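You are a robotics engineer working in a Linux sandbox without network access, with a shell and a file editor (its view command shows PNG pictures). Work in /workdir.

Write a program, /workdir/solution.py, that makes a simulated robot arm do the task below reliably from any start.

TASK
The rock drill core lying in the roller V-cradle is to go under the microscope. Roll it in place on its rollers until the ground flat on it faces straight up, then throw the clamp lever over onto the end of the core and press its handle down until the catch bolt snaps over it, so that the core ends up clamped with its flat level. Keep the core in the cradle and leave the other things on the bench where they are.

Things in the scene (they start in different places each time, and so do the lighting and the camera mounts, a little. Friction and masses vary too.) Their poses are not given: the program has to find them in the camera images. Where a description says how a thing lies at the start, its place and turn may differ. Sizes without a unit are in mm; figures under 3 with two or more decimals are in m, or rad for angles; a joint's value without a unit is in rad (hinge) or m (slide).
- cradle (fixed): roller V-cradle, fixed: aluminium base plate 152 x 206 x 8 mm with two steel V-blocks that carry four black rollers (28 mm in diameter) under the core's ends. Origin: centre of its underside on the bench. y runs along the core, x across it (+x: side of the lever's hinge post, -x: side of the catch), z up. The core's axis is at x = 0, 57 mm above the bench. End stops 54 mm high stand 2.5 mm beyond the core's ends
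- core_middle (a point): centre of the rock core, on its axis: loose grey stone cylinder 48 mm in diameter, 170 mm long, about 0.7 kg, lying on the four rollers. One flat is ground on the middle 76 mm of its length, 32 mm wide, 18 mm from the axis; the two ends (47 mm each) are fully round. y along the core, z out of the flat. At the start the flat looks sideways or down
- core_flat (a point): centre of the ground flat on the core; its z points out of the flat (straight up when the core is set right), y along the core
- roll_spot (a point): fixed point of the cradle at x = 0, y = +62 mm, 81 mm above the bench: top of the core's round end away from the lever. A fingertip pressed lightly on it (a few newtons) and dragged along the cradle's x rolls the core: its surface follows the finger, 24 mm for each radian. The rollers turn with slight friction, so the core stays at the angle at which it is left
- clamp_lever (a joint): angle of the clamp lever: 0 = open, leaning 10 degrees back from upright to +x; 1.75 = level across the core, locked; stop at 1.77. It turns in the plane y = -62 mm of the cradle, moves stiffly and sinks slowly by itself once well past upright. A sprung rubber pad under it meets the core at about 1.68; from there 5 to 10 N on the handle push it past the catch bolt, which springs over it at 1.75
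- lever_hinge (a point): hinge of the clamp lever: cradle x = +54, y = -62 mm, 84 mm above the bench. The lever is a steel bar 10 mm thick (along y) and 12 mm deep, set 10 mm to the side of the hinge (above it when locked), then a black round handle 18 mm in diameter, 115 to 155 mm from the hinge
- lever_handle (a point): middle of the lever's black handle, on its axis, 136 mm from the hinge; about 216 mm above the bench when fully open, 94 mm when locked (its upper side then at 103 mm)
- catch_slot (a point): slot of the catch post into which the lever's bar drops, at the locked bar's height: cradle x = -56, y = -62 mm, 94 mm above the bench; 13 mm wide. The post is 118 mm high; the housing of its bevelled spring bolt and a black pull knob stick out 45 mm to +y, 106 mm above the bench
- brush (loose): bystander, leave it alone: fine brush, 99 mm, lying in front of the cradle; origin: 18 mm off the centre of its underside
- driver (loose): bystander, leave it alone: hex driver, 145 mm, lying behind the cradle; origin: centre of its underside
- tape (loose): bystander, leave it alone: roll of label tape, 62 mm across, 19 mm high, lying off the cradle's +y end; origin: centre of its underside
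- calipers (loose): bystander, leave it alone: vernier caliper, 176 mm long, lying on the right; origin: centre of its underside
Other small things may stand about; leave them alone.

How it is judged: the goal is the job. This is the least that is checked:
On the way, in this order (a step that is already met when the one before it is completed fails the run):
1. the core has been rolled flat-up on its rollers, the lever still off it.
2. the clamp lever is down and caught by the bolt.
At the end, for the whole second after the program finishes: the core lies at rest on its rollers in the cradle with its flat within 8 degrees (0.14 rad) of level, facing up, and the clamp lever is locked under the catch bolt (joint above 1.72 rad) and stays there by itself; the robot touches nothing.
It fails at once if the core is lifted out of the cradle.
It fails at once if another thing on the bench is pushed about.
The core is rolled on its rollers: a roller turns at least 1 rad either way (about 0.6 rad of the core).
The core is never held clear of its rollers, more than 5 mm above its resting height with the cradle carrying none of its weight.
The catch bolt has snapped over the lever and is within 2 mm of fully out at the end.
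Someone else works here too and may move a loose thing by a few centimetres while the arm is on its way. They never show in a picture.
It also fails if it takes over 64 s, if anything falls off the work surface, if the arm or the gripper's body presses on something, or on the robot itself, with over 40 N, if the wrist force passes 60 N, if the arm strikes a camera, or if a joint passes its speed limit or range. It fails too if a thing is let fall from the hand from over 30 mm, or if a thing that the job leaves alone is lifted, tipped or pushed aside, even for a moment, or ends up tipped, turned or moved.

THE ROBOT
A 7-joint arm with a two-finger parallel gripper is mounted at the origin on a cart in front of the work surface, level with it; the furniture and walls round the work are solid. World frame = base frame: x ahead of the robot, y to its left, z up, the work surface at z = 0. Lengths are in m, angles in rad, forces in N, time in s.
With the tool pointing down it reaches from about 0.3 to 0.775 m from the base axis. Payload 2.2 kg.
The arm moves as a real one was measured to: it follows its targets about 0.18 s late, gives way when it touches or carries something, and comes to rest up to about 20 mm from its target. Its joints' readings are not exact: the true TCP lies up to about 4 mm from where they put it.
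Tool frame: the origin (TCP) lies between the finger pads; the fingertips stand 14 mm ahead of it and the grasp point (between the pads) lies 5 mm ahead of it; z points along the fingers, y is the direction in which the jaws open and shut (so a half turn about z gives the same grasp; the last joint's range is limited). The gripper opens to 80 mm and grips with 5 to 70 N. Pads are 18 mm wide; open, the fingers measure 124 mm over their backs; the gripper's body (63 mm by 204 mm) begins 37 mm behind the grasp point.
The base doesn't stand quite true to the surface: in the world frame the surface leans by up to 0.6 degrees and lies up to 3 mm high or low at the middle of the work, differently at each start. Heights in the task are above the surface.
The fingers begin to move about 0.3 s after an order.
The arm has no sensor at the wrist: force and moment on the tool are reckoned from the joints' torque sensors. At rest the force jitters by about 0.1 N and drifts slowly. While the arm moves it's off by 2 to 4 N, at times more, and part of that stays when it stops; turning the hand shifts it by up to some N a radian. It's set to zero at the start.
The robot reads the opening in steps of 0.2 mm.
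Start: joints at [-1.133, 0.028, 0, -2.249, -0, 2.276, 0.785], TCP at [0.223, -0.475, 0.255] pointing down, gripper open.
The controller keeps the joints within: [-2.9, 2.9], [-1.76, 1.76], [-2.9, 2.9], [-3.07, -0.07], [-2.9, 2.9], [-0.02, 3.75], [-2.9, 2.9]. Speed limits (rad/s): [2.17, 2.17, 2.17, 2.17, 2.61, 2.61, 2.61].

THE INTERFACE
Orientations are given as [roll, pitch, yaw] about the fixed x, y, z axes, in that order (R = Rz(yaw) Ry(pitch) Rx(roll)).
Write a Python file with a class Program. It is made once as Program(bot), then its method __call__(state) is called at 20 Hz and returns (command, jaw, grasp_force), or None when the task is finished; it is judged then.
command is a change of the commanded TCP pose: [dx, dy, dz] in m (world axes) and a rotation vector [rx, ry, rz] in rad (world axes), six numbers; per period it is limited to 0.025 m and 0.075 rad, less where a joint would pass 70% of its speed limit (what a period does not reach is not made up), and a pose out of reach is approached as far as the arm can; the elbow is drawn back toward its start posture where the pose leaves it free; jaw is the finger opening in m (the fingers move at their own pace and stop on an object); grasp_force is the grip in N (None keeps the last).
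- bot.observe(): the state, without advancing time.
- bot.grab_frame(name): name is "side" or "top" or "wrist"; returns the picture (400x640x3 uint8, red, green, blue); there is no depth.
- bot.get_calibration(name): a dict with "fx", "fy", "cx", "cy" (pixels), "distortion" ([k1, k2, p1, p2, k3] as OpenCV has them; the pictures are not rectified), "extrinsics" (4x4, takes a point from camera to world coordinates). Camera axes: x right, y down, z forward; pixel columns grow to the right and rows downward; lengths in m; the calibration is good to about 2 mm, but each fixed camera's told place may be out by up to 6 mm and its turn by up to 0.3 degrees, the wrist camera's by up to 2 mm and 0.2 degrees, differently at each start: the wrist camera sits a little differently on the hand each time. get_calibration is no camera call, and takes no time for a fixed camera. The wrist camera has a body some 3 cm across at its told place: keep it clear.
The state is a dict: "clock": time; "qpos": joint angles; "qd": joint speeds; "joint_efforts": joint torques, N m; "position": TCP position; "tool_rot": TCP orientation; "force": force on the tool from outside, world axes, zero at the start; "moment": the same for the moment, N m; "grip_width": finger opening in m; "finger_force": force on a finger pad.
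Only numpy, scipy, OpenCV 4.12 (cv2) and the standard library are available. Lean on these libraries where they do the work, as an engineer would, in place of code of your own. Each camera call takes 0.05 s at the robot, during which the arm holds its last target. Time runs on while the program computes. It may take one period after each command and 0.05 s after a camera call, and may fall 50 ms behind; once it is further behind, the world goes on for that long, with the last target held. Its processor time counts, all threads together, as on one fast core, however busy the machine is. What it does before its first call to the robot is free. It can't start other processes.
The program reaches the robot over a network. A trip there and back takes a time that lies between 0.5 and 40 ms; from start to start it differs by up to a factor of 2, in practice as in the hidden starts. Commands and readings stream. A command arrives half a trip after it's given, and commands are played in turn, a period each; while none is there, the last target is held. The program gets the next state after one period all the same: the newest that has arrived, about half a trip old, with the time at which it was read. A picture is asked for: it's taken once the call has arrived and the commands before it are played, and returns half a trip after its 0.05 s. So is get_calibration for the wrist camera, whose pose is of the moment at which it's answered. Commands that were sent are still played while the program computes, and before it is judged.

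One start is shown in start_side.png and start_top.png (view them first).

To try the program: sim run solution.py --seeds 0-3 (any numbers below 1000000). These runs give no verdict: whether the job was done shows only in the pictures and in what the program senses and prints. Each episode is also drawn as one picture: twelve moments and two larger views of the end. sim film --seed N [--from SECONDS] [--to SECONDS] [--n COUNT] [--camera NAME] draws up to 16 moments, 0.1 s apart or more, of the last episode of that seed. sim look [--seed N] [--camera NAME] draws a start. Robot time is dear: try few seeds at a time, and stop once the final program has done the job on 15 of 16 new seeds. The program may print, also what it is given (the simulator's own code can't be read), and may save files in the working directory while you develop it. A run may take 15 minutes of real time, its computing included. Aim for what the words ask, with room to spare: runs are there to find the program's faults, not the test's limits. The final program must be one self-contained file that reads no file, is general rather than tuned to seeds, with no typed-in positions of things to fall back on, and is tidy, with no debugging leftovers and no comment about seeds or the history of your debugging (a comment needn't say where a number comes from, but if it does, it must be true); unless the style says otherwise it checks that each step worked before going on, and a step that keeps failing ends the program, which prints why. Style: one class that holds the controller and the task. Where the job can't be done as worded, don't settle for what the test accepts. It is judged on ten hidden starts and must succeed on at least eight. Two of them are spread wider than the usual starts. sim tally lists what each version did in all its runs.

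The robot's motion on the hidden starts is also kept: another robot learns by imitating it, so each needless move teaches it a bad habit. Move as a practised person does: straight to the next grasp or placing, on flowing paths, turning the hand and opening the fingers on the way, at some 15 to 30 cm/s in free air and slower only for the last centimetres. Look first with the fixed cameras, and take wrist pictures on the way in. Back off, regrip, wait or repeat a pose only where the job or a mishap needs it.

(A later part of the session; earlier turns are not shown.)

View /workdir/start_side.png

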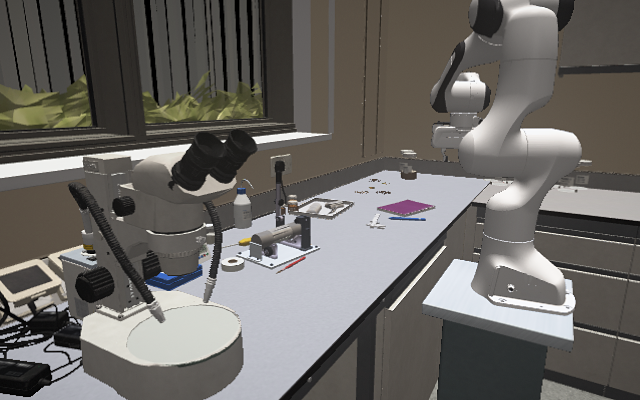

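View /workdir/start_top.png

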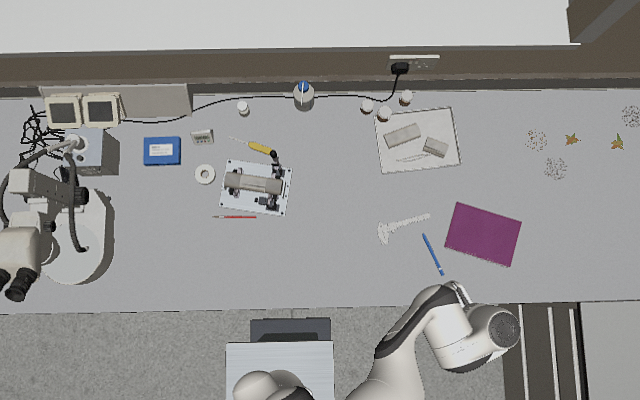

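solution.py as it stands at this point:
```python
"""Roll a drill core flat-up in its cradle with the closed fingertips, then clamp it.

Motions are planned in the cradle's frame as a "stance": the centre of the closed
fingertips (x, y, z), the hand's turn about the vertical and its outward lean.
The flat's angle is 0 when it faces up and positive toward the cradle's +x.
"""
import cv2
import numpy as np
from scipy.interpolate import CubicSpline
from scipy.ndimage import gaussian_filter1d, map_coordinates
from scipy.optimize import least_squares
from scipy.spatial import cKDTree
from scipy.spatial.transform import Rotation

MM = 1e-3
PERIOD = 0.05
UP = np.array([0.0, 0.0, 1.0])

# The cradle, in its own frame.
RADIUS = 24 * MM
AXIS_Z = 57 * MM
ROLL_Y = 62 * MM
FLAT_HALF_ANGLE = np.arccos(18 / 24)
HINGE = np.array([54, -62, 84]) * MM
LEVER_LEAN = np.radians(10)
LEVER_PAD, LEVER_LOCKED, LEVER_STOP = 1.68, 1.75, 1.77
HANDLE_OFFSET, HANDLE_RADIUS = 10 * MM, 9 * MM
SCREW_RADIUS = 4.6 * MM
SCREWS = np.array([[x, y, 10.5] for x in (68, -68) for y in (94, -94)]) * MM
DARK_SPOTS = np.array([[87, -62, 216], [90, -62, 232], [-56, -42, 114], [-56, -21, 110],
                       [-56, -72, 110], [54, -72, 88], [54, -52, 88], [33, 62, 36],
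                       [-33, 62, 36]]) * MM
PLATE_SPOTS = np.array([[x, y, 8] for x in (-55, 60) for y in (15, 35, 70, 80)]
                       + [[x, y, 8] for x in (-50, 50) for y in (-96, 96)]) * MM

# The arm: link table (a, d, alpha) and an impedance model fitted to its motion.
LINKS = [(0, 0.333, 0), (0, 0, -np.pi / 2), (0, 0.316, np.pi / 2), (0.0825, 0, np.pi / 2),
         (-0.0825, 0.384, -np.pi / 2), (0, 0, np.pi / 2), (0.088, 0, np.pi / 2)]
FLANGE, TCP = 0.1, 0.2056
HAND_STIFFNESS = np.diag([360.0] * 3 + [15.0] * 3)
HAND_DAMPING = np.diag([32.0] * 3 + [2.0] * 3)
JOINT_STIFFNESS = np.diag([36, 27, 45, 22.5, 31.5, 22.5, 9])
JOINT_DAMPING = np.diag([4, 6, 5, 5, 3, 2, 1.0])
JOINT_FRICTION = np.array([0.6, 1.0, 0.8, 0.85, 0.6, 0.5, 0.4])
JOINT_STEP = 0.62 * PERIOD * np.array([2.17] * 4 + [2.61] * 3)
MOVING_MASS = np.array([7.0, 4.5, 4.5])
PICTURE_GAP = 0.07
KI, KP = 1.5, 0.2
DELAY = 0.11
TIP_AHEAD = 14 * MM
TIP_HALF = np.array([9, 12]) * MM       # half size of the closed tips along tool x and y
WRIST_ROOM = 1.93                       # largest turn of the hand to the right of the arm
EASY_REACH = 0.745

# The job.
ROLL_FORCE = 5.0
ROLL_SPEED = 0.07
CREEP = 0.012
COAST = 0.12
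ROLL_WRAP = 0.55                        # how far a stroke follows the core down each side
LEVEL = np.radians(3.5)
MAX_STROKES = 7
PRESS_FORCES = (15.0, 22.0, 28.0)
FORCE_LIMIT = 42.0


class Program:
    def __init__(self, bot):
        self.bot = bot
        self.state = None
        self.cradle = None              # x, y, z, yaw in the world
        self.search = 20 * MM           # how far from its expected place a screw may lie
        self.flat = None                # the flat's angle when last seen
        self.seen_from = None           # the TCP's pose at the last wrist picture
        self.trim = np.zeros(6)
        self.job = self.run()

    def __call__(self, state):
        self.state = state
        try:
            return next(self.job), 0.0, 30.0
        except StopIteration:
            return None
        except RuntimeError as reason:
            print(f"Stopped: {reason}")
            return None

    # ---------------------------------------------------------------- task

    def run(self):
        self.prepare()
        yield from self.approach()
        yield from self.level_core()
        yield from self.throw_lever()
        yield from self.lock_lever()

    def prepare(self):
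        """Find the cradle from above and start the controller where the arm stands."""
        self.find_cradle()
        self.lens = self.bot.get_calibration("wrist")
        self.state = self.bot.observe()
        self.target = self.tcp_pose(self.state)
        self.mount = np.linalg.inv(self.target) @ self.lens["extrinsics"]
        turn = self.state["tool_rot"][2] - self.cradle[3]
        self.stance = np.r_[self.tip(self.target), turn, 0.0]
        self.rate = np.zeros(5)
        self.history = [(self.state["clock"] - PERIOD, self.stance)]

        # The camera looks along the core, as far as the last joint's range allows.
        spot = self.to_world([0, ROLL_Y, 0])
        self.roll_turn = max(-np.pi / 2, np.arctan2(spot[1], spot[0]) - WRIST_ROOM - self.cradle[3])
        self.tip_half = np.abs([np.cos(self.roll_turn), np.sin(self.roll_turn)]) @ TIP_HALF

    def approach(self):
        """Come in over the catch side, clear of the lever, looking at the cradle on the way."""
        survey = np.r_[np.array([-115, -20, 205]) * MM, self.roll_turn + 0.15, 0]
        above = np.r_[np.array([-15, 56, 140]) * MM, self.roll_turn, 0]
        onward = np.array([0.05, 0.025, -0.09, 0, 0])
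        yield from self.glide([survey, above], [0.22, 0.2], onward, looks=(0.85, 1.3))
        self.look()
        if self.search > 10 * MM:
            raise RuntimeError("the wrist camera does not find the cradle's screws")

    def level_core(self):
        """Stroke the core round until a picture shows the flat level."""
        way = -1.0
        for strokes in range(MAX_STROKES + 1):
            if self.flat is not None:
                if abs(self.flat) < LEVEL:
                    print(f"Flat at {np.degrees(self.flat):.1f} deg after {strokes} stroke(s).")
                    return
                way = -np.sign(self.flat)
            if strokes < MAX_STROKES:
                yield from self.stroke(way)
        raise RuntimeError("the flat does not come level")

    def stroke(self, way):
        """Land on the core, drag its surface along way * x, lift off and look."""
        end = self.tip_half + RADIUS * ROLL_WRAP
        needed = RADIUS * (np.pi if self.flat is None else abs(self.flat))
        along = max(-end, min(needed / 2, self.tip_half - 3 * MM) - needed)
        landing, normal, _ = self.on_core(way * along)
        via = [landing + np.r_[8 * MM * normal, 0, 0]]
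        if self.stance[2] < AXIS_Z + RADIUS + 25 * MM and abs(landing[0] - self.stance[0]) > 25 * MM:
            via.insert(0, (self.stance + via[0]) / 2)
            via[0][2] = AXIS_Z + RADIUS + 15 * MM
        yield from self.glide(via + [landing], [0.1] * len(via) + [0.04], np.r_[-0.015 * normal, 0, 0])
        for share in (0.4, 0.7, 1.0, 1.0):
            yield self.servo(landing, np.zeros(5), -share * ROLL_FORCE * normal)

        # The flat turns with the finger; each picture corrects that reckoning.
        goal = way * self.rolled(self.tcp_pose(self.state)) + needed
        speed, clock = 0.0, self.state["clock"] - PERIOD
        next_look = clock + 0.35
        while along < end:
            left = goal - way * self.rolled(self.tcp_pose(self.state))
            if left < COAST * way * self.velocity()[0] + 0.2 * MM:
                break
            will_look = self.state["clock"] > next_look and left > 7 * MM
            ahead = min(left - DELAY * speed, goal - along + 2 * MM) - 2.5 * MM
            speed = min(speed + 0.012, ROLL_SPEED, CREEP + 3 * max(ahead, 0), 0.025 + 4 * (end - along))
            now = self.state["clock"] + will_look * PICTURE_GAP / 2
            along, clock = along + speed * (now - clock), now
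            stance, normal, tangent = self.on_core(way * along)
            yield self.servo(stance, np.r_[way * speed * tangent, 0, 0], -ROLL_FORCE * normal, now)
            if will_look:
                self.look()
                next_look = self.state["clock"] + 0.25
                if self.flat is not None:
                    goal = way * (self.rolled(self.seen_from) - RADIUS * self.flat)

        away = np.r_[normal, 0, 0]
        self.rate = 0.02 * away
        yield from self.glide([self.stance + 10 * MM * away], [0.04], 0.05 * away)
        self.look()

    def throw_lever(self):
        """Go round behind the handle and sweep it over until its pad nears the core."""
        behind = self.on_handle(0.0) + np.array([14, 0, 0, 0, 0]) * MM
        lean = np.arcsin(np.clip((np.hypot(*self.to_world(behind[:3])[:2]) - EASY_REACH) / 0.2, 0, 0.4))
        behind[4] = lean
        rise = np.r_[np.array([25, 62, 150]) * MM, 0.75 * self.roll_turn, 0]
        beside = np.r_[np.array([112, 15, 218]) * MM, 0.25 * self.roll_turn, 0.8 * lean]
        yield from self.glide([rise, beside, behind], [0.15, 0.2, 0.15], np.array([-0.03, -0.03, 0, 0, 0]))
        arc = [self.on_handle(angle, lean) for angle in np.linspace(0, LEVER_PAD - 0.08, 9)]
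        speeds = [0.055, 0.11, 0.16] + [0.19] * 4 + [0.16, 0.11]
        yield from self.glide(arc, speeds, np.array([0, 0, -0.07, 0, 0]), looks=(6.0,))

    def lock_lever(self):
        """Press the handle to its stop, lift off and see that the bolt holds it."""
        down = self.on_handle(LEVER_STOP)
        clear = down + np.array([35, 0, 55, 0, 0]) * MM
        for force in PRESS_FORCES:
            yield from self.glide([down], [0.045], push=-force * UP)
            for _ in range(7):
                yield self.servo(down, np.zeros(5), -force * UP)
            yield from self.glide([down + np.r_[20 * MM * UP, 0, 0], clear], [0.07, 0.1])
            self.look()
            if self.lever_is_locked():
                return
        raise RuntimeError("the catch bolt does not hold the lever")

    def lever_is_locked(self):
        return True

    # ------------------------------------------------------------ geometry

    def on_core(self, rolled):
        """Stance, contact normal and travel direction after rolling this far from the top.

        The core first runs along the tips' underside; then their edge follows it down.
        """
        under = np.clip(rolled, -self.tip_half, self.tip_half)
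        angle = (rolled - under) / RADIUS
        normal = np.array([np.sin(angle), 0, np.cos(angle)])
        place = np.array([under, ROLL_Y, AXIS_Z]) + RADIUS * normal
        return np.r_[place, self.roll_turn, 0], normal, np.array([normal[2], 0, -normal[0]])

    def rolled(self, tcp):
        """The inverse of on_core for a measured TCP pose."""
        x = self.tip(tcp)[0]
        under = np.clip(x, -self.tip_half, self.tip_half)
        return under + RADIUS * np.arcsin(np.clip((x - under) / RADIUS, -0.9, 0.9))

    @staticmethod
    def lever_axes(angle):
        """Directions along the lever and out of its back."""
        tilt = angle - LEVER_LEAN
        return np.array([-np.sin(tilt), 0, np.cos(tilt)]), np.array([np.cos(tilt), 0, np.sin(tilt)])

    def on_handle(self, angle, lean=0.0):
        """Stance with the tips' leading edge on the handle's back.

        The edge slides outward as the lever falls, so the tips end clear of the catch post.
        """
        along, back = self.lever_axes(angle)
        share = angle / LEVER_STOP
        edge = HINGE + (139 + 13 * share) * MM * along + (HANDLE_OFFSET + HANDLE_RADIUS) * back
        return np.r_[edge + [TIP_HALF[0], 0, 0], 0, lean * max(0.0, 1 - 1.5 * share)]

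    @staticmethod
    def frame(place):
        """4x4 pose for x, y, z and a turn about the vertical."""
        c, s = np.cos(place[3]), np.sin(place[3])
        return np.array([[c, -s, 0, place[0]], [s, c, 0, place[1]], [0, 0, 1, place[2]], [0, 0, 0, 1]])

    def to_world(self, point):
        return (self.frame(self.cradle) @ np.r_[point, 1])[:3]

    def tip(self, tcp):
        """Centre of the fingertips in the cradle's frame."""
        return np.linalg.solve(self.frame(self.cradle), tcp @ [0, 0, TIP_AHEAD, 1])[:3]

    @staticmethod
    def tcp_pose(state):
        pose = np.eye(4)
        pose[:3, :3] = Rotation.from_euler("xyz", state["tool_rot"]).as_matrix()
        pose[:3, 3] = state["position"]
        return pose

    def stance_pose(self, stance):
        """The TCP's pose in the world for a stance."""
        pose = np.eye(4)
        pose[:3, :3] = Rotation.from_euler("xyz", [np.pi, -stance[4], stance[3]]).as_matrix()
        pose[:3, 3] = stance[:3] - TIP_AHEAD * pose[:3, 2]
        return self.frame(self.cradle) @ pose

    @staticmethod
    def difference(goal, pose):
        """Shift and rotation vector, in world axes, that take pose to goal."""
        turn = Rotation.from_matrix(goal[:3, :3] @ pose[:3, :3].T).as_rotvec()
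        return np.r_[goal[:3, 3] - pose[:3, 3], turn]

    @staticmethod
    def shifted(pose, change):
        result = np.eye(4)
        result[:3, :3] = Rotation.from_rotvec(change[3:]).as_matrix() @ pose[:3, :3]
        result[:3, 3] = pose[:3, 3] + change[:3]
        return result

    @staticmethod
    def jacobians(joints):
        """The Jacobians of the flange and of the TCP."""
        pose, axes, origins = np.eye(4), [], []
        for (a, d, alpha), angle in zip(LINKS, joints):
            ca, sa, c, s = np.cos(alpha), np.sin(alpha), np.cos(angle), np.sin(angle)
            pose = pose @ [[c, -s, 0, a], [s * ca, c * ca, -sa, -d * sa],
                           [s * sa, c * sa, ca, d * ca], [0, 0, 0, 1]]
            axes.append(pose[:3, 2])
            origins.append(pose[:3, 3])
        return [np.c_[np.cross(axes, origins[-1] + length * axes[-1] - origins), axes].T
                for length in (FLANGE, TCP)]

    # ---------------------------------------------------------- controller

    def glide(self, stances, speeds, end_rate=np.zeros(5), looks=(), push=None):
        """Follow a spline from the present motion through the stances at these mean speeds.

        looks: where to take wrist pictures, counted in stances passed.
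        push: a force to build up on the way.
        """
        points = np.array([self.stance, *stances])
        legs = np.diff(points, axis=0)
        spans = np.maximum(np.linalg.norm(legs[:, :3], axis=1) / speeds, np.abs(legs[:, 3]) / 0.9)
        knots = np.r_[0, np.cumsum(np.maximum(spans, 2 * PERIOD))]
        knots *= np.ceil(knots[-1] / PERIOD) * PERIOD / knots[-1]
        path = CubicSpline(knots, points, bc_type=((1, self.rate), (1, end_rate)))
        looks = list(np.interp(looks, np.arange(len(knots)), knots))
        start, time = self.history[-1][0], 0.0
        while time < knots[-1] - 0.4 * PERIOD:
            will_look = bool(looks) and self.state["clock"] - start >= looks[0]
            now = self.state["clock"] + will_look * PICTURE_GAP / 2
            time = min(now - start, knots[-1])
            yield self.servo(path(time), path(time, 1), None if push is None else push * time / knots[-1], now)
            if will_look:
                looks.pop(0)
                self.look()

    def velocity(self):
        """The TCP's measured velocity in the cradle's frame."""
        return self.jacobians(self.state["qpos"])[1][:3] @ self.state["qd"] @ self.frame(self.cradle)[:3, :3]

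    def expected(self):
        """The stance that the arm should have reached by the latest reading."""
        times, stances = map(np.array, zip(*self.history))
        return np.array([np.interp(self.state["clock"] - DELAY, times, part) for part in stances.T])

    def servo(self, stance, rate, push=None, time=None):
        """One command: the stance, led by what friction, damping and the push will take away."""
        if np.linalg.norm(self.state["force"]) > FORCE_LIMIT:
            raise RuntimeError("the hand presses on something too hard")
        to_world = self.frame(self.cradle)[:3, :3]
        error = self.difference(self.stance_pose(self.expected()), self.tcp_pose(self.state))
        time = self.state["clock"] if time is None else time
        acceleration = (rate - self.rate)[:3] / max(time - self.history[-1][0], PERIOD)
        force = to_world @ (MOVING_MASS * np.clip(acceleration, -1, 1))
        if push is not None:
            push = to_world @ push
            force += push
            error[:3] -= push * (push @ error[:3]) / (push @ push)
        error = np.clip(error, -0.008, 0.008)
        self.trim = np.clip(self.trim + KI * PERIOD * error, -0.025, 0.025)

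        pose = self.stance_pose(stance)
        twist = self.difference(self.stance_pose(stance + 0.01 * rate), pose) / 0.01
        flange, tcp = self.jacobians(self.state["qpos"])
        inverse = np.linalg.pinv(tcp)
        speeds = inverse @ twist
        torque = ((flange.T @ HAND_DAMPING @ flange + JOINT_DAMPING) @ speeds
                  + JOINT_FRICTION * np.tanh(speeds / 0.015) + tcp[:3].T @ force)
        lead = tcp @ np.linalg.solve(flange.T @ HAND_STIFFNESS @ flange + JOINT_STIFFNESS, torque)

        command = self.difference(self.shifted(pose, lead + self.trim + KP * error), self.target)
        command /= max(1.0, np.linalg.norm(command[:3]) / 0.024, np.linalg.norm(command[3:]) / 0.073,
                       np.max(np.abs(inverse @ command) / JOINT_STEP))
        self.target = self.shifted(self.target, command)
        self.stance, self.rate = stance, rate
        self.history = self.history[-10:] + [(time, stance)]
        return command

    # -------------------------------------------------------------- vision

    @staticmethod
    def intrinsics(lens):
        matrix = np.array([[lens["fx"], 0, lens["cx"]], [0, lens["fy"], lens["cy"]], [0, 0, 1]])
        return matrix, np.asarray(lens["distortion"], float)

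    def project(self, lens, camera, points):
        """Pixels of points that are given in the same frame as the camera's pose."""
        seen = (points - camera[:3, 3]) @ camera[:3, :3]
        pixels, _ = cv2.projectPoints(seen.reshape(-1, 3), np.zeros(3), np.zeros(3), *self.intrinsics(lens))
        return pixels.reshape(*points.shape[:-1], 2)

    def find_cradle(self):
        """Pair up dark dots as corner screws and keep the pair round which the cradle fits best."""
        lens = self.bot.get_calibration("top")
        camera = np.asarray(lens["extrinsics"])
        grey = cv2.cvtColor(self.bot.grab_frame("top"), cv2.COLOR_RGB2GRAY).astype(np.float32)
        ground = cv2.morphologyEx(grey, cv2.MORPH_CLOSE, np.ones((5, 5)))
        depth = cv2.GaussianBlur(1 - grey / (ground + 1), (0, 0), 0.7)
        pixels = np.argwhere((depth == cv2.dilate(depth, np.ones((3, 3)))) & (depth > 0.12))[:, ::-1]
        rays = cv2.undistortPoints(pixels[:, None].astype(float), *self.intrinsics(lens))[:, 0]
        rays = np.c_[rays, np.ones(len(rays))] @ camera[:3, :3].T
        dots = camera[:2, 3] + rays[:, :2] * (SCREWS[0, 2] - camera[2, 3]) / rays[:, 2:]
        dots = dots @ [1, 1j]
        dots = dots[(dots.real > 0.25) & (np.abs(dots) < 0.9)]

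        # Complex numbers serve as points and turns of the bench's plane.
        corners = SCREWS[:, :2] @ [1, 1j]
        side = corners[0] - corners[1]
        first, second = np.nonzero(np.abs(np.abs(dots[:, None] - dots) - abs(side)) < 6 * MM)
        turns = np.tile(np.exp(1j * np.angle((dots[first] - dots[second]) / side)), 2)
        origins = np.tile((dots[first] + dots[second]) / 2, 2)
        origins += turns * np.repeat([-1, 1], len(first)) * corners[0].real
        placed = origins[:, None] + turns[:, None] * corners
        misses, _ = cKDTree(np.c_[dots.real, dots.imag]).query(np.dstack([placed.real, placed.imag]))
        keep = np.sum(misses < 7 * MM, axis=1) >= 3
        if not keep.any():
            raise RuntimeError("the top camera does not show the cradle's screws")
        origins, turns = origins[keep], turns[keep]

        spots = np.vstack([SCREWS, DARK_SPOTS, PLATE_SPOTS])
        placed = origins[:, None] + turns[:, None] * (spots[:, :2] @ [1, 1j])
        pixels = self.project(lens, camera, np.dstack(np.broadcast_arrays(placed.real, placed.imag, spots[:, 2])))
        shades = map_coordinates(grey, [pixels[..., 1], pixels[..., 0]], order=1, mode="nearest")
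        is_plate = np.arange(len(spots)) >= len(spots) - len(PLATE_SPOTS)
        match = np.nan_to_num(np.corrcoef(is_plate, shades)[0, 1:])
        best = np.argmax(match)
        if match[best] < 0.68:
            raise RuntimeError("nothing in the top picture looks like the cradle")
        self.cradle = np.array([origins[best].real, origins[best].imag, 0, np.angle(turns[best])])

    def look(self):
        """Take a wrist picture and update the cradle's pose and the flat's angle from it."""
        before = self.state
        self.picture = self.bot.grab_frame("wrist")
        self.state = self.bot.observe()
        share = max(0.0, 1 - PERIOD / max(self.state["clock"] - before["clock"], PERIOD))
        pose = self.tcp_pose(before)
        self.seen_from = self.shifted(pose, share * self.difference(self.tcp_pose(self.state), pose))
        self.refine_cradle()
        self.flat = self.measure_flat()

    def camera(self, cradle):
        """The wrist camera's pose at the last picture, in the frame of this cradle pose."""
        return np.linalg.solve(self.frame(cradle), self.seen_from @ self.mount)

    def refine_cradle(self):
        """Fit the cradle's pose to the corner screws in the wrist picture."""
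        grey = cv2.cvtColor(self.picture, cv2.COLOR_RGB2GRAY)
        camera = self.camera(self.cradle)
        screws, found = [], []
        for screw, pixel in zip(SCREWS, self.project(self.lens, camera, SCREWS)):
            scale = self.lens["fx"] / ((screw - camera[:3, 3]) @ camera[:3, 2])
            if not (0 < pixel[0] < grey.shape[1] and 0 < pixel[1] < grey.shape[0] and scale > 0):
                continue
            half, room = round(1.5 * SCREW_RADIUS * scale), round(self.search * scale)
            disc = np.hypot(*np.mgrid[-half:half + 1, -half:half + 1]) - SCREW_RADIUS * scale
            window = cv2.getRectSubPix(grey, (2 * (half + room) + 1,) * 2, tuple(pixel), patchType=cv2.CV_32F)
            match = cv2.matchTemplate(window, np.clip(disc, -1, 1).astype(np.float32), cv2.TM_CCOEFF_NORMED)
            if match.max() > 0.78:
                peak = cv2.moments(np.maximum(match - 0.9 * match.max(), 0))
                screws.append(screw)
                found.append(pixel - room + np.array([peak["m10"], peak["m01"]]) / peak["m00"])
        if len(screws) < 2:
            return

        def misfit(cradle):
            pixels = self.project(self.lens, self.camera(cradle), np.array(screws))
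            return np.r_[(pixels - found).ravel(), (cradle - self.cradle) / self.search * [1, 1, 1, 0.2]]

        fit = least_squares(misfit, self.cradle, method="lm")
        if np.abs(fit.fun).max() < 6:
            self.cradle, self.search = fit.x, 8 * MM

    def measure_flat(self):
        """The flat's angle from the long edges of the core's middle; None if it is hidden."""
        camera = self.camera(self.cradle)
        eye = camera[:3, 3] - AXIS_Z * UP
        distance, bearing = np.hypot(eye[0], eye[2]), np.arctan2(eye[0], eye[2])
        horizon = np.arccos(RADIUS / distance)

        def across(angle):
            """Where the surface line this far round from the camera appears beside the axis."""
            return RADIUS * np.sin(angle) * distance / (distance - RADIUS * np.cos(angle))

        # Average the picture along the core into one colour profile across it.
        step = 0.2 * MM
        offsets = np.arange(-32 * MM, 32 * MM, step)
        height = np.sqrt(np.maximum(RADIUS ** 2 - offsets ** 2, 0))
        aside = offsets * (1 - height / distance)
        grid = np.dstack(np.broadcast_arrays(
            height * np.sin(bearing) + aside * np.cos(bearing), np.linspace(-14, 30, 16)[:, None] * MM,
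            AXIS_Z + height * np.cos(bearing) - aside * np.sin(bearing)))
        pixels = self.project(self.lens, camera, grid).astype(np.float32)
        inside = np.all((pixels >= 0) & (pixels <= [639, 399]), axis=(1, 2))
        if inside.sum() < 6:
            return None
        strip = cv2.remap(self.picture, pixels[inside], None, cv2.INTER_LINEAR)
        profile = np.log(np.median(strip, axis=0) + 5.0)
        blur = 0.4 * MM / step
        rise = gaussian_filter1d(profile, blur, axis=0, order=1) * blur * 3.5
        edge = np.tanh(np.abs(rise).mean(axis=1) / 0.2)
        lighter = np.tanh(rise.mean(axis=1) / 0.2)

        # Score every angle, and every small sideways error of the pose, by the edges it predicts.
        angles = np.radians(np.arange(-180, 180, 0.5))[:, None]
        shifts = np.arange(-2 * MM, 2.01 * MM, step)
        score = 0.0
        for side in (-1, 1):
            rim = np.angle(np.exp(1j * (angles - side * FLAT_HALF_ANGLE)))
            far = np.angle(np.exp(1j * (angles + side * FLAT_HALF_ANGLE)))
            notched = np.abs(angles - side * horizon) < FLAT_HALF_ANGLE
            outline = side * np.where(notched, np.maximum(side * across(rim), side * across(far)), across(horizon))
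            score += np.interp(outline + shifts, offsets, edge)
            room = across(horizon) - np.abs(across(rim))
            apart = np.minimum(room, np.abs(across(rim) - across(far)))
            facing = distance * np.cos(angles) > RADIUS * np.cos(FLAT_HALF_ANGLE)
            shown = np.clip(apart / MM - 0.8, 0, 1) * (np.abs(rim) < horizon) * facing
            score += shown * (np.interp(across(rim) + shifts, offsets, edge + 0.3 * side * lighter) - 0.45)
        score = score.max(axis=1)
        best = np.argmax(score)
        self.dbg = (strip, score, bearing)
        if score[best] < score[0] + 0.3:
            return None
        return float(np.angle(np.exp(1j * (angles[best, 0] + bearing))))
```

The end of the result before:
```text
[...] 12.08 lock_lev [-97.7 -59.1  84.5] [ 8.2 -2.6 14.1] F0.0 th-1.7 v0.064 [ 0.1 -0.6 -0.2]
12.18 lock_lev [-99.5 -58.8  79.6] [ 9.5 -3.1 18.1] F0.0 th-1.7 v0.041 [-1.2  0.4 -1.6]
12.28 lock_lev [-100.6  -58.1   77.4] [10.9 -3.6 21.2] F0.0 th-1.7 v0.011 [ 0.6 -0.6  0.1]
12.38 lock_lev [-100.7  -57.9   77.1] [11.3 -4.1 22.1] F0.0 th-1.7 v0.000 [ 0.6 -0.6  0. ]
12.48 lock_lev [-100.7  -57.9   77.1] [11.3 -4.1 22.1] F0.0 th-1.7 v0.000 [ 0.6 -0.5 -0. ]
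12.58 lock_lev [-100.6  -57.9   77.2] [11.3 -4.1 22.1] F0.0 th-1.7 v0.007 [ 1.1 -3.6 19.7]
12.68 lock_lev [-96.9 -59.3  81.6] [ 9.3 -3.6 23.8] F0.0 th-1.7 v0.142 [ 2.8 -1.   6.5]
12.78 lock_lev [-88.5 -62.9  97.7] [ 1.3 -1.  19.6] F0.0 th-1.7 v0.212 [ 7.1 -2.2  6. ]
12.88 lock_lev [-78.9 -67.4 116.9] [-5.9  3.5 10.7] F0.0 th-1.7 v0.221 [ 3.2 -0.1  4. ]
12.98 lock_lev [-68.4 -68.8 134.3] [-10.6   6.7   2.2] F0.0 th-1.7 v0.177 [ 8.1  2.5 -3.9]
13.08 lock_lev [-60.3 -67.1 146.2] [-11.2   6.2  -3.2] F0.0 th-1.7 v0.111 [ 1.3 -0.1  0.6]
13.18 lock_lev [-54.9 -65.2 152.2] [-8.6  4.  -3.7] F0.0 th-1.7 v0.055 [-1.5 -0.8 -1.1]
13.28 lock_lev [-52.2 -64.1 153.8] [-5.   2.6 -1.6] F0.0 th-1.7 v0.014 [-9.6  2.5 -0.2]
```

```bash
cd /workdir; python - <<'E'
s=open('solution.py').read()
a=s.index('    def stroke(self');b=s.index('    def lever_is_locked')
s=s[:a]+'''    def stroke(self, way):
        """Land on the core, drag its surface along way * x, lift off and look."""
        end = self.tip_half + RADIUS * ROLL_WRAP
        needed = RADIUS * (np.pi if self.flat is None else abs(self.flat))
        along = max(-end, min(needed / 2, self.tip_half - 3 * MM) - needed)
        landing, normal, _ = self.on_core(way * along)
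        down = np.r_[-normal, 0, 0]
        via = [landing - 7 * MM * down]
        if self.stance[2] < AXIS_Z + RADIUS + 25 * MM and abs(landing[0] - self.stance[0]) > 25 * MM:
            via.insert(0, (self.stance + via[0]) / 2)
            via[0][2] = AXIS_Z + RADIUS + 14 * MM
        yield from self.glide(via + [landing], 0.02 * down)
        for share in (0.5, 1.0, 1.0):
            yield self.servo(landing, 0.01 * down, -share * ROLL_FORCE * normal)

        # The flat turns with the finger; each picture corrects that reckoning.
        goal, speed, next_look = np.inf, 0.0, 0.0
        while along < end:
            left = goal - way * self.rolled(self.tcp_pose(self.state))
            if left < COAST * way * self.velocity()[0] + 0.2 * MM:
                break
            will_look = self.state["clock"] > next_look and left > 7 * MM
            ahead = min(left - DELAY * speed, goal - along + 2 * MM) - 2.5 * MM
            speed = min(speed + 0.012, ROLL_SPEED, CREEP + 3 * max(ahead, 0), 0.025 + 4 * (end - along))
            now = self.state["clock"] + will_look * PICTURE_GAP / 2
            along += speed * (now - self.history[-1][0])
            stance, normal, tangent = self.on_core(way * along)
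            yield self.servo(stance, np.r_[way * speed * tangent, 0, 0], -ROLL_FORCE * normal, now)
            if will_look:
                self.look()
                next_look = self.state["clock"] + 0.3
                if self.flat is not None:
                    goal = way * (self.rolled(self.seen_from) - RADIUS * self.flat)

        away = np.r_[normal, 0, 0]
        self.rate = 0.02 * away
        yield from self.glide([self.stance + 8 * MM * away], 0.05 * away, looks=(1.0,))

    def throw_lever(self):
        """Go round behind the handle and sweep it over until its pad nears the core."""
        behind = self.on_handle(0.0) + np.array([12, 0, 0, 0, 0]) * MM
        lean = np.arcsin(np.clip((np.hypot(*self.to_world(behind[:3])[:2]) - EASY_REACH) / 0.2, 0, 0.4))
        beside = np.r_[np.array([108, 10, 208]) * MM, 0.3 * self.roll_turn, 0.8 * lean]
        behind[4] = lean
        yield from self.glide([beside, behind], np.array([-0.04, -0.015, 0, 0, 0]))
        arc = [self.on_handle(angle, lean) for angle in np.linspace(0, LEVER_PAD - 0.08, 5)]
        yield from self.glide(arc, np.array([0, 0, -0.06, 0, 0]), looks=(4.0,))

    def lock_lever(self):
        """Press the handle to its stop, lift off and see that the bolt holds it."""
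        down = self.on_handle(LEVER_STOP)
        clear = down + np.array([35, 0, 55, 0, 0]) * MM
        for force in PRESS_FORCES:
            yield from self.glide([down], push=-force * UP)
            for _ in range(7):
                yield self.servo(down, np.zeros(5), -force * UP)
            yield from self.glide([down + np.r_[18 * MM * UP, 0, 0], clear])
            self.look()
            if self.lever_is_locked():
                return
        raise RuntimeError("the catch bolt does not hold the lever")

'''+s[b:]
a=s.index('    def glide(self');b=s.index('    def velocity')
s=s[:a]+'''    def plan(self, stances, end_rate):
        """The spline from the present motion through the stances, timed to be brisk and smooth."""
        points = np.array([self.stance, *stances])

        def spline(log_spans):
            knots = np.r_[0, np.cumsum(np.exp(log_spans))]
            return CubicSpline(knots, points, bc_type=((1, self.rate), (1, end_rate)))

        def effort(log_spans):
            path, spans = spline(log_spans), np.exp(log_spans)[:, None]
            times = path.x[:-1, None] + spans * [0.21, 0.79]
            haste = np.maximum(np.linalg.norm(path(times, 1) * STANCE_SCALE, axis=2) - TOP_SPEED, 0)
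            jolt = (path(times, 2) * STANCE_SCALE).reshape(len(spans), -1)
            return (np.sqrt(spans / 2) * np.c_[jolt, 10 * haste, np.full_like(haste, ACCELERATION)]).ravel()

        lengths = np.linalg.norm(np.diff(points, axis=0) * STANCE_SCALE, axis=1)
        guess = np.log(0.15 + lengths / TOP_SPEED)
        return spline(least_squares(effort, guess, ftol=1e-3, max_nfev=10).x)

    def glide(self, stances, end_rate=np.zeros(5), looks=(), push=None):
        """Flow through the stances.

        looks: where to take wrist pictures, counted in stances passed.
        push: a force to build up on the way.
        """
        path = self.plan(stances, end_rate)
        duration = path.x[-1]
        looks = list(np.interp(looks, np.arange(len(path.x)), path.x))
        start, time = self.history[-1][0], 0.0
        while time < duration - PERIOD / 2:
            will_look = bool(looks) and self.state["clock"] - start >= looks[0] - PERIOD / 2
            now = self.state["clock"] + will_look * PICTURE_GAP / 2
            time = min(now - start, duration + PERIOD / 2)
            yield self.servo(path(time), path(time, 1), None if push is None else push * time / duration, now)
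            if will_look:
                looks.pop(0)
                self.look()
        if looks:
            self.look()

'''+s[b:]
s=s.replace("force = to_world @ (MOVING_MASS * np.clip(acceleration, -1, 1))","force = MOVING_MASS @ to_world @ np.clip(acceleration, -1, 1)")
s=s.replace("MOVING_MASS = np.array([7.0, 4.5, 4.5])","MOVING_MASS = np.array([[8.0, 0, -2.8], [0, 5.0, 0], [-2.8, 0, 7.2]])\nTOP_SPEED, ACCELERATION = 0.29, 0.5\nSTANCE_SCALE = np.array([1, 1, 1, 0.19, 0.19])")
s=s.replace("self.glide([survey, above], [0.22, 0.2], onward, looks=(0.85, 1.3))\n        self.look()","self.glide([survey, above], onward, looks=(0.88, 1.3, 2.0))")
open('solution.py','w').write(s)
E
cd dev; python off.py | cut -c1-110 | awk '(NR>50 && NR<150 || NR%3==0)'
```

```text
0.15 approach [-203.2 -376.6  237.7] [0.2 0.2 0.6] F0.0 th143.2 v0.042 [1.5 5.  0.3]
0.30 approach [-202.6 -367.   232.2] [0.7 1.5 5.4] F0.0 th143.2 v0.103 [2.6 7.4 1. ]
0.45 approach [-200.6 -348.4  230.4] [-0.3  1.9  9. ] F0.0 th143.2 v0.150 [3.8 9.2 0.6]
0.60 approach [-198.4 -322.9  233.4] [-0.9  2.4  6.9] F0.0 th143.2 v0.195 [ 4.6 10.4  0.1]
0.75 approach [-195.6 -291.1  236.7] [-0.8  2.6  2.7] F0.0 th143.2 v0.233 [ 5.5 11.  -0.6]
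0.90 approach [-192.  -254.4  237.4] [-0.1  1.9  0. ] F0.0 th143.2 v0.258 [ 6.5 11.2 -1. ]
1.05 approach [-186.8 -215.   235.7] [ 1.   1.2 -0.6] F0.0 th143.2 v0.272 [ 7.5 11.  -1.3]
1.20 approach [-179.5 -174.6  232.6] [ 1.9  0.9 -0.5] F0.0 th143.2 v0.277 [ 8.5 10.5 -1.8]
1.35 approach [-169.8 -134.5  228.7] [ 2.6  1.  -0.6] F0.0 th143.2 v0.275 [13.5  7.1 -8. ]
1.50 approach [-158.5  -96.6  224.3] [ 3.7  1.5 -1.6] F0.0 th143.2 v0.256 [10.4  8.9 -3. ]
1.72 approach [-134.7  -44.   213.6] [ 4.7  1.6 -1.5] F0.0 th143.2 v0.251 [13.6  7.6 -4.9]
1.87 approach [-115.2  -16.8  205.5] [ 5.4  2.7 -2.5] F0.0 th143.2 v0.242 [10.7  4.5 -4.5]
2.02 approach [-90.6   9.3 194.5] [ 4.   1.7 -3.1] F0.0 th143.2 v0.251 [15.2  4.3 -7.7]
2.24 approach [-54.9  39.3 172.9] [ 1.  -3.8 -0.4] F0.0 th143.2 v0.198 [ 5.9  0.5 -4.3]
2.39 approach [-34.5  50.  158.5] [ 1.  -3.9  1.1] F0.0 th143.2 v0.164 [ 3.3  0.4 -4.2]
2.54 approach [-18.8  55.7 144.3] [-0.1 -2.2  1.7] F0.0 th143.2 v0.126 [-0.2  0.9 -6.1]
2.76 level_co [ -8.4  60.4 125. ] [ 0.7 -1.6  2.8] F0.0 th143.2 v0.101 [ 4.3 -1.2 -4.4]
2.81 level_co [ -4.1  61.5 121.9] [ 1.3 -1.7  1.7] F0.0 th143.2 v0.114 [ 4.  -1.3 -4.5]
2.86 level_co [  0.6  62.6 118.7] [ 0.7 -2.1  0.2] F0.0 th143.2 v0.120 [ 3.3 -1.3 -4.4]
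2.91 level_co [  5.4  63.5 115.1] [-0.  -2.6 -1.1] F0.0 th143.2 v0.122 [ 2.7 -1.3 -4.2]
2.96 level_co [ 10.1  64.2 111.3] [-0.6 -3.  -2. ] F0.0 th143.2 v0.123 [ 2.1 -1.2 -3.9]
3.01 level_co [ 14.6  64.6 107.1] [-1.  -3.3 -2.5] F0.0 th143.2 v0.122 [ 1.5 -1.  -3.5]
3.06 level_co [ 18.6  64.8 102.6] [-1.3 -3.4 -2.4] F0.0 th143.2 v0.118 [ 0.8 -0.8 -3.1]
3.11 level_co [22.1 64.7 97.9] [-1.4 -3.3 -2. ] F0.0 th143.2 v0.112 [-0.2 -0.4 -2.6]
3.16 level_co [24.9 64.3 93.3] [-1.4 -2.9 -1.2] F0.0 th143.2 v0.103 [-1.3 -0.1 -2. ]
3.21 level_co [27.  63.8 88.9] [-1.2 -2.4 -0.2] F0.0 th143.2 v0.092 [-2.6  0.4 -1.4]
3.26 level_co [28.2 63.3 84.9] [-0.9 -1.9  0.9] F0.0 th143.2 v0.078 [-9.1  2.3 -1.2]
3.31 level_co [28.6 62.7 81.3] [-0.6 -1.2  2. ] F0.0 th143.2 v0.065 [-4.1  1.1 -0.4]
3.36 level_co [28.  62.2 78.4] [-0.4 -0.6  2.8] F0.0 th143.2 v0.053 [-0.7 -0.4  2.5]
3.41 level_co [27.1 61.9 76.3] [-0.3 -0.1  3.5] F0.0 th143.2 v0.040 [ 2.4 -0.3  0.6]
3.46 level_co [27.2 62.  75.5] [-0.5  0.1  3.7] F2.3 th144.5 v0.015 [ 9.1 -1.  -2.8]
3.51 level_co [27.6 62.4 75.2] [-1.9 -0.   2.9] F0.3 th145.6 v0.013 [-13.3   3.5  -3.4]
3.56 level_co [28.1 62.9 75.3] [-3.1 -0.5  2.1] F0.0 th145.7 v0.014 [-3.5  1.6 -6.3]
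3.61 level_co [27.9 63.  75.1] [-3.6 -0.9  2.1] F0.0 th145.7 v0.026 [-0.4 -0.   0.2]
3.66 level_co [27.7 63.2 74.8] [-3.3 -1.   2.4] F5.6 th145.9 v0.003 [-6.8  1.6 10.2]
3.78 level_co [27.3 63.2 75.1] [-3.7 -1.3  3. ] F4.8 th144.8 v0.017 [-3.9  1.9  0.3]
3.83 level_co [26.6 63.  75.8] [-4.2 -1.2  3.1] F4.4 th142.3 v0.025 [-4.6  1.5  1.3]
3.88 level_co [25.3 62.7 76.6] [-4.4 -0.9  2.9] F5.2 th138.8 v0.036 [-3.7  1.5  0.3]
3.93 level_co [23.5 62.3 77.7] [-4.7 -0.6  2.7] F5.6 th133.6 v0.052 [-3.9  1.5 -0.5]
3.98 level_co [20.9 62.  79. ] [-4.9 -0.3  2.3] F5.4 th126.6 v0.066 [-3.1  1.1 -1. ]
4.03 level_co [17.5 61.7 80.1] [-5.1  0.1  1.6] F5.3 th117.9 v0.079 [-0.9  0.5  1.9]
4.08 level_co [13.4 61.4 80.7] [-5.   0.3  0.8] F4.9 th107.8 v0.090 [-3.6  1.4  0. ]
4.13 level_co [ 8.7 61.2 80.8] [-4.3  0.6  0.3] F4.9 th96.8 v0.091 [-5.7  2.2  0.1]
4.25 level_co [-1.9 61.7 80.7] [-1.9  0.6  0.3] F5.5 th71.3 v0.088 [-5.2  1.9  0.2]
4.30 level_co [-6.1 61.7 80.7] [-0.9  0.3  0.3] F5.1 th61.5 v0.076 [-3.2  1.1  0.1]
4.35 level_co [-9.7 61.8 80.7] [-0.3  0.3  0.3] F5.0 th52.7 v0.072 [ 3.2 -0.7 -1.6]
4.40 level_co [-13.3  61.9  80.7] [-0.2  0.2  0.3] F4.7 th44.2 v0.070 [-1.  -0.7 -0.9]
4.45 level_co [-16.5  61.8  80.4] [0.3 0.1 0.2] F3.6 th36.4 v0.057 [ 0.7 -1.1 -0. ]
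4.50 level_co [-19.1  61.9  79.7] [0.8 0.2 0.3] F4.7 th29.8 v0.051 [-0.  -0.4 -0.1]
4.55 level_co [-21.3  62.   78.8] [1.2 0.1 0.6] F4.7 th24.1 v0.043 [ 0.1 -0.2 -0.1]
4.60 level_co [-23.1  62.2  78. ] [ 1.6 -0.   0.9] F4.5 th19.3 v0.036 [-0.4  0.1 -0.8]
4.72 level_co [-26.2  62.8  76. ] [ 2.1 -0.6  1.5] F4.7 th10.5 v0.027 [ 2.9 -0.3  0. ]
4.77 level_co [-27.2  62.9  75.3] [ 2.4 -0.8  1.8] F3.5 th7.6 v0.020 [-12.8   2.3  18.3]
4.82 level_co [-27.7  63.1  74.9] [ 2.8 -1.   2.2] F2.8 th6.0 v0.007 [-0.8  0.4  2.1]
4.87 level_co [-28.   63.1  75.2] [ 2.5 -1.1  3.5] F0.0 th5.8 v0.025 [-0.4  0.4  1.9]
4.92 level_co [-28.7  63.2  77. ] [ 1.8 -1.1  4.7] F0.0 th5.8 v0.050 [-0.1  0.5  1.7]
5.04 level_co [-29.8  62.1  84.5] [ 0.5 -0.6  3.1] F0.0 th5.8 v0.069 [18.7 -4.3  3. ]
5.09 level_co [-30.2  61.5  87.6] [ 0.3 -0.   1.4] F0.0 th5.8 v0.061 [ 3.8 -0.2 -1.8]
5.14 level_co [-29.3  61.1  90.6] [0.4 0.5 0.2] F0.0 th5.8 v0.069 [ 6.5  0.4 -5.2]
5.19 level_co [-27.   61.1  93.2] [ 0.2  0.9 -0.9] F0.0 th5.8 v0.067 [ 3.6 -1.7 -0.9]
5.24 level_co [-24.4  61.1  95.2] [-0.2  0.9 -1.7] F0.0 th5.8 v0.065 [ 3.2 -3.3 -1.5]
5.29 level_co [-21.6  61.   96.7] [-0.2  0.9 -2.3] F0.0 th5.8 v0.064 [ 3.2 -1.9 -1.6]
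5.34 level_co [-18.5  61.1  97.5] [ 0.1  1.  -2.7] F0.0 th5.8 v0.065 [ 3.  -0.6 -1.8]
5.39 level_co [-15.3  61.6  97.6] [ 0.4  0.8 -2.7] F0.0 th5.8 v0.067 [ 2.4 -0.6 -1.7]
5.44 level_co [-12.   62.2  97.2] [ 0.9  0.4 -2.7] F0.0 th5.8 v0.069 [ 1.6 -0.8 -1.8]
5.49 level_co [-8.8 62.9 96.1] [ 1.2 -0.3 -2.5] F0.0 th5.8 v0.069 [ 0.7 -0.7 -1.9]
5.54 level_co [-5.9 63.4 94.4] [ 1.5 -0.9 -2.1] F0.0 th5.8 v0.067 [ 0.3 -0.3 -2.3]
5.59 level_co [-3.4 63.8 92.3] [ 1.8 -1.5 -1.6] F0.0 th5.8 v0.065 [-0.3  0.2 -2.7]
5.64 level_co [-1.3 64.1 89.9] [ 1.9 -1.9 -1.1] F0.0 th5.8 v0.061 [-2.1  0.1 -1.6]
5.69 level_co [-0.2 64.  87.2] [ 1.7 -2.1 -0.6] F0.0 th5.8 v0.058 [-3.6  0.6 -0.5]
5.74 level_co [-0.2 63.5 84.3] [ 1.6 -2.  -0. ] F0.0 th5.8 v0.058 [-0.2 -0.3  0.7]
5.79 level_co [-0.6 62.9 81.7] [ 1.9 -1.4  0.6] F0.0 th5.8 v0.048 [ 6.9 -2.1  2.4]
5.84 level_co [ 0.2 62.4 80.6] [ 2.  -0.8  1.2] F8.5 th7.7 v0.036 [-5.1  1.7 -4.8]
5.89 level_co [ 1.5 62.  81. ] [ 0.8 -0.3  0.6] F0.6 th10.7 v0.013 [-1.5  1.2 -7. ]
5.94 level_co [ 1.6 61.7 80.9] [-0.3 -0.   0. ] F1.4 th11.0 v0.005 [-0.2  0.1 -0. ]
5.99 level_co [ 1.6 61.6 80.8] [-0.4  0.3  0.1] F4.8 th10.9 v0.003 [-13.3   2.9   9.8]
6.11 level_co [ 1.2 61.7 80.7] [-1.   0.3  0.3] F5.2 th10.0 v0.015 [ 0.1  0.6 -1.2]
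6.16 level_co [ 0.3 61.6 80.8] [-1.3  0.3  0.3] F4.8 th7.8 v0.022 [ 0.5 -0.  -0.1]
6.21 level_co [-0.8 61.7 80.8] [-1.   0.4  0.2] F4.9 th5.4 v0.017 [-1.   0.3 -0. ]
6.26 level_co [-1.5 61.9 80.7] [-0.7  0.3  0.2] F5.1 th3.6 v0.013 [ 2.7 -2.6 21. ]
6.31 level_co [-2.1 62.  80.7] [-0.6  0.1  0.3] F5.1 th2.2 v0.014 [-0.5  0.4  1.8]
6.36 level_co [-2.5 62.  81.2] [-0.1 -0.   1.4] F0.0 th1.4 v0.021 [0.  0.3 1.8]
6.41 level_co [-2.3 62.  82.8] [0.3 0.  2.8] F0.0 th1.4 v0.045 [0.4 0.2 1.7]
Flat at 1.4 deg after 2 stroke(s).
6.53 throw_le [-1.1 61.5 89.5] [-0.7  0.3  2.5] F0.0 th1.4 v0.060 [12.6 -4.2  8.6]
6.58 throw_le [-0.7 61.3 92.3] [-0.9  0.5  1.8] F0.0 th1.4 v0.054 [ 2.2 -0.9  3.5]
6.63 throw_le [-0.1 61.2 95.1] [-0.8  0.6  1.6] F0.0 th1.4 v0.064 [ 2.7 -1.2  3.9]
6.68 throw_le [ 1.3 61.2 98.4] [-0.4  0.6  1.9] F0.0 th1.4 v0.079 [ 3.1 -1.5  4.2]
6.73 throw_le [  3.3  61.1 102.1] [-0.1  0.5  2. ] F0.0 th1.4 v0.091 [ 3.5 -1.7  4.3]
6.78 throw_le [  5.8  60.9 106.2] [0.  0.3 2. ] F0.0 th1.4 v0.102 [ 4.2 -1.9  3.7]
6.83 throw_le [  8.7  60.6 110.6] [0.1 0.1 1.8] F0.0 th1.4 v0.111 [ 5.6 -2.   1.9]
6.88 throw_le [ 12.1  60.1 115.2] [0.1 0.  1.7] F0.0 th1.4 v0.118 [ 5.5 -2.4  2.6]
6.93 throw_le [ 15.7  59.3 120. ] [ 0.2 -0.   1.5] F0.0 th1.4 v0.126 [ 4.6 -3.   4.4]
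6.98 throw_le [ 19.5  58.2 125.1] [0.3 0.1 1.3] F0.0 th1.4 v0.132 [ 4.5 -3.5  4.8]
7.03 throw_le [ 23.6  57.1 130.3] [0.6 0.3 1. ] F0.0 th1.4 v0.137 [ 4.6 -3.6  4.9]
7.08 throw_le [ 28.1  56.  135.5] [0.8 0.5 0.7] F0.0 th1.4 v0.140 [ 4.6 -3.5  5. ]
7.13 throw_le [ 32.8  54.9 140.6] [0.9 0.5 0.6] F0.0 th1.4 v0.143 [ 4.6 -3.6  5.1]
7.18 throw_le [ 37.8  53.8 145.7] [1.  0.4 0.6] F0.0 th1.4 v0.144 [ 4.5 -3.8  5.1]
7.23 throw_le [ 42.8  52.6 150.8] [1.  0.1 0.6] F0.0 th1.4 v0.145 [ 4.4 -4.   5. ]
7.28 throw_le [ 47.9  51.4 155.9] [ 1.1 -0.4  0.7] F0.0 th1.4 v0.147 [ 4.3 -4.3  4.9]
7.33 throw_le [ 53.1  50.  160.9] [ 1.2 -0.9  0.8] F0.0 th1.4 v0.149 [ 4.2 -4.5  4.8]
7.38 throw_le [ 58.3  48.4 166. ] [ 1.3 -1.5  0.8] F0.0 th1.4 v0.151 [ 4.  -4.8  4.7]
7.43 throw_le [ 63.6  46.4 171. ] [ 1.4 -2.   0.8] F0.0 th1.4 v0.153 [ 3.7 -5.   4.5]
7.48 throw_le [ 69.  44. 176.] [ 1.4 -2.4  0.7] F0.0 th1.4 v0.155 [ 3.4 -5.2  4.2]
7.53 throw_le [ 74.4  41.2 180.8] [ 1.3 -2.6  0.6] F0.0 th1.4 v0.155 [ 3.1 -5.3  4. ]
7.58 throw_le [ 79.7  38.1 185.5] [ 1.1 -2.6  0.4] F0.0 th1.4 v0.154 [ 2.7 -5.4  3.7]
7.63 throw_le [ 84.9  34.6 189.9] [ 0.8 -2.5  0.2] F0.0 th1.4 v0.151 [ 2.3 -5.6  3.4]
7.68 throw_le [ 90.   30.9 194. ] [ 0.6 -2.4  0.1] F0.0 th1.4 v0.148 [ 1.8 -5.7  3.1]
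7.73 throw_le [ 94.8  26.9 197.9] [ 0.3 -2.3 -0. ] F0.0 th1.4 v0.144 [ 1.3 -5.9  2.7]
7.78 throw_le [ 99.3  22.7 201.4] [ 0.1 -2.1 -0.1] F0.0 th1.4 v0.140 [ 0.8 -6.   2.3]
7.83 throw_le [103.5  18.2 204.6] [-0.1 -2.1 -0.2] F0.0 th1.4 v0.137 [ 0.2 -6.1  1.9]
7.88 throw_le [107.4  13.5 207.4] [-0.3 -2.  -0.2] F0.0 th1.4 v0.133 [-0.1 -6.1  1.6]
7.93 throw_le [110.9   8.5 209.9] [-0.5 -2.  -0.3] F0.0 th1.4 v0.131 [-0.3 -5.9  1.4]
7.98 throw_le [114.1   3.2 212. ] [-0.7 -2.  -0.3] F0.0 th1.4 v0.129 [-0.7 -5.8  1.2]
8.03 throw_le [116.8  -2.4 213.7] [-0.9 -1.9 -0.4] F0.0 th1.4 v0.128 [-1.  -5.6  0.9]
8.08 throw_le [119.2  -8.1 215.1] [-1.  -1.9 -0.4] F0.0 th1.4 v0.126 [-1.3 -5.4  0.7]
8.23 throw_le [124.3 -25.5 217.6] [-1.4 -1.4 -0.4] F0.0 th1.4 v0.117 [-2.  -4.3  0.2]
8.38 throw_le [126.2 -41.7 218.3] [-1.7 -0.7 -0.3] F0.0 th1.4 v0.099 [-6.9 -0.4 -1.4]
8.53 throw_le [125.2 -54.8 218.6] [-2.1  0.1 -0.3] F0.0 th1.4 v0.074 [-2.7  0.6  0.3]
8.68 throw_le [120.9 -62.  218.8] [-1.9  0.7 -1.1] F0.0 th1.4 v0.045 [-8.5  3.2 -1. ]
8.83 throw_le [112.6 -63.7 218.2] [-2.5  1.1 -1.2] F0.0 th1.4 v0.081 [-7.6  1.1  3. ]
8.98 throw_le [ 97.5 -63.6 220.2] [-3.5  2.  -0.2] F0.0 th1.4 v0.126 [-7.8  3.1  0.8]
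9.13 throw_le [ 76.8 -62.5 226.8] [-4.4  1.2 -1.8] F0.0 th1.4 v0.160 [-8.4  3.3 -1. ]
9.28 throw_le [ 51.8 -61.2 230. ] [-4.4 -0.4 -3.4] F0.0 th1.4 v0.176 [-8.5  2.9 -2.5]
9.43 throw_le [ 24.5 -60.2 225.6] [-3.6 -1.6 -3.1] F0.0 th1.4 v0.191 [-7.8  2.6 -4.1]
9.58 throw_le [ -2.8 -60.2 215.1] [-2.4 -1.9 -2. ] F0.0 th1.4 v0.197 [-6.6  2.1 -5.5]
9.73 throw_le [-28.4 -60.9 200.4] [-1.  -1.3 -1.7] F0.0 th1.4 v0.194 [-5.1  1.7 -6.3]
9.95 throw_le [-59.8 -61.5 173.4] [ 1.2 -0.3 -2. ] F0.0 th1.4 v0.191 [ -1.1   0.9 -15.4]
10.10 throw_le [-75.2 -62.7 155.3] [ 3.1 -0.5 -1.9] F0.0 th1.4 v0.140 [-1.   0.5 -5.2]
10.25 throw_le [-83.5 -64.5 138.1] [ 3.1  2.4 -2.2] F0.0 th1.4 v0.116 [ 0.7 -0.  -3. ]
10.40 lock_lev [-86.2 -63.5 123.5] [ 2.8  1.9 -0. ] F0.0 th1.4 v0.081 [-12.    5.9 -13. ]
10.55 lock_lev [-88.5 -62.2 111.9] [3.4 0.5 2.2] F0.0 th1.4 v0.097 [-1.7  0.9 -4.8]
10.70 lock_lev [-94.1 -61.   96.9] [ 6.1 -0.6  6.4] F0.0 th1.4 v0.112 [-0.7  0.4 -2.5]
10.85 lock_lev [-99.8 -59.4  83.1] [ 9.4 -2.2 13.8] F0.0 th1.4 v0.076 [-1.4  0.2  2.2]
11.00 lock_lev [-102.4  -58.1   77.2] [12.6 -3.5 21.2] F0.0 th1.4 v0.014 [ 0.6 -0.7  0.1]
11.15 lock_lev [-102.5  -57.9   76.9] [13.1 -4.1 22.3] F0.0 th1.4 v0.000 [ 0.6 -0.6  0. ]
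11.30 lock_lev [-101.2  -58.4   77.9] [12.7 -4.  22.6] F0.0 th1.4 v0.061 [ 1.1 -0.2  4.6]
11.45 lock_lev [-90.7 -63.8  95.8] [ 3.4 -0.2 17.6] F0.0 th1.4 v0.181 [ 7.9 -2.8  5.6]
11.60 lock_lev [-80.4 -67.7 119. ] [-5.4  5.2  5.4] F0.0 th1.4 v0.161 [ 2.6 -0.2  3.3]
11.75 lock_lev [-69.9 -65.5 136.4] [-9.3  4.5 -2.1] F0.0 th1.4 v0.106 [ 6.6  1.5 -2.2]
11.90 lock_lev [-62.5 -63.8 145.9] [-7.1  2.  -2.7] F0.0 th1.4 v0.062 [ 1.6 -0.9  1.3]
12.05 lock_lev [-56.2 -64.  150.8] [-3.4  1.9 -0.4] F0.0 th1.4 v0.045 [-0.6 -0.3  0.1]
[0.54, -0.187, 0, -0.344] T12.2 th1.4 lever10 post4 q7max2.74 q4max-1.52 clip0.97 vmax0.29 F8.5
```

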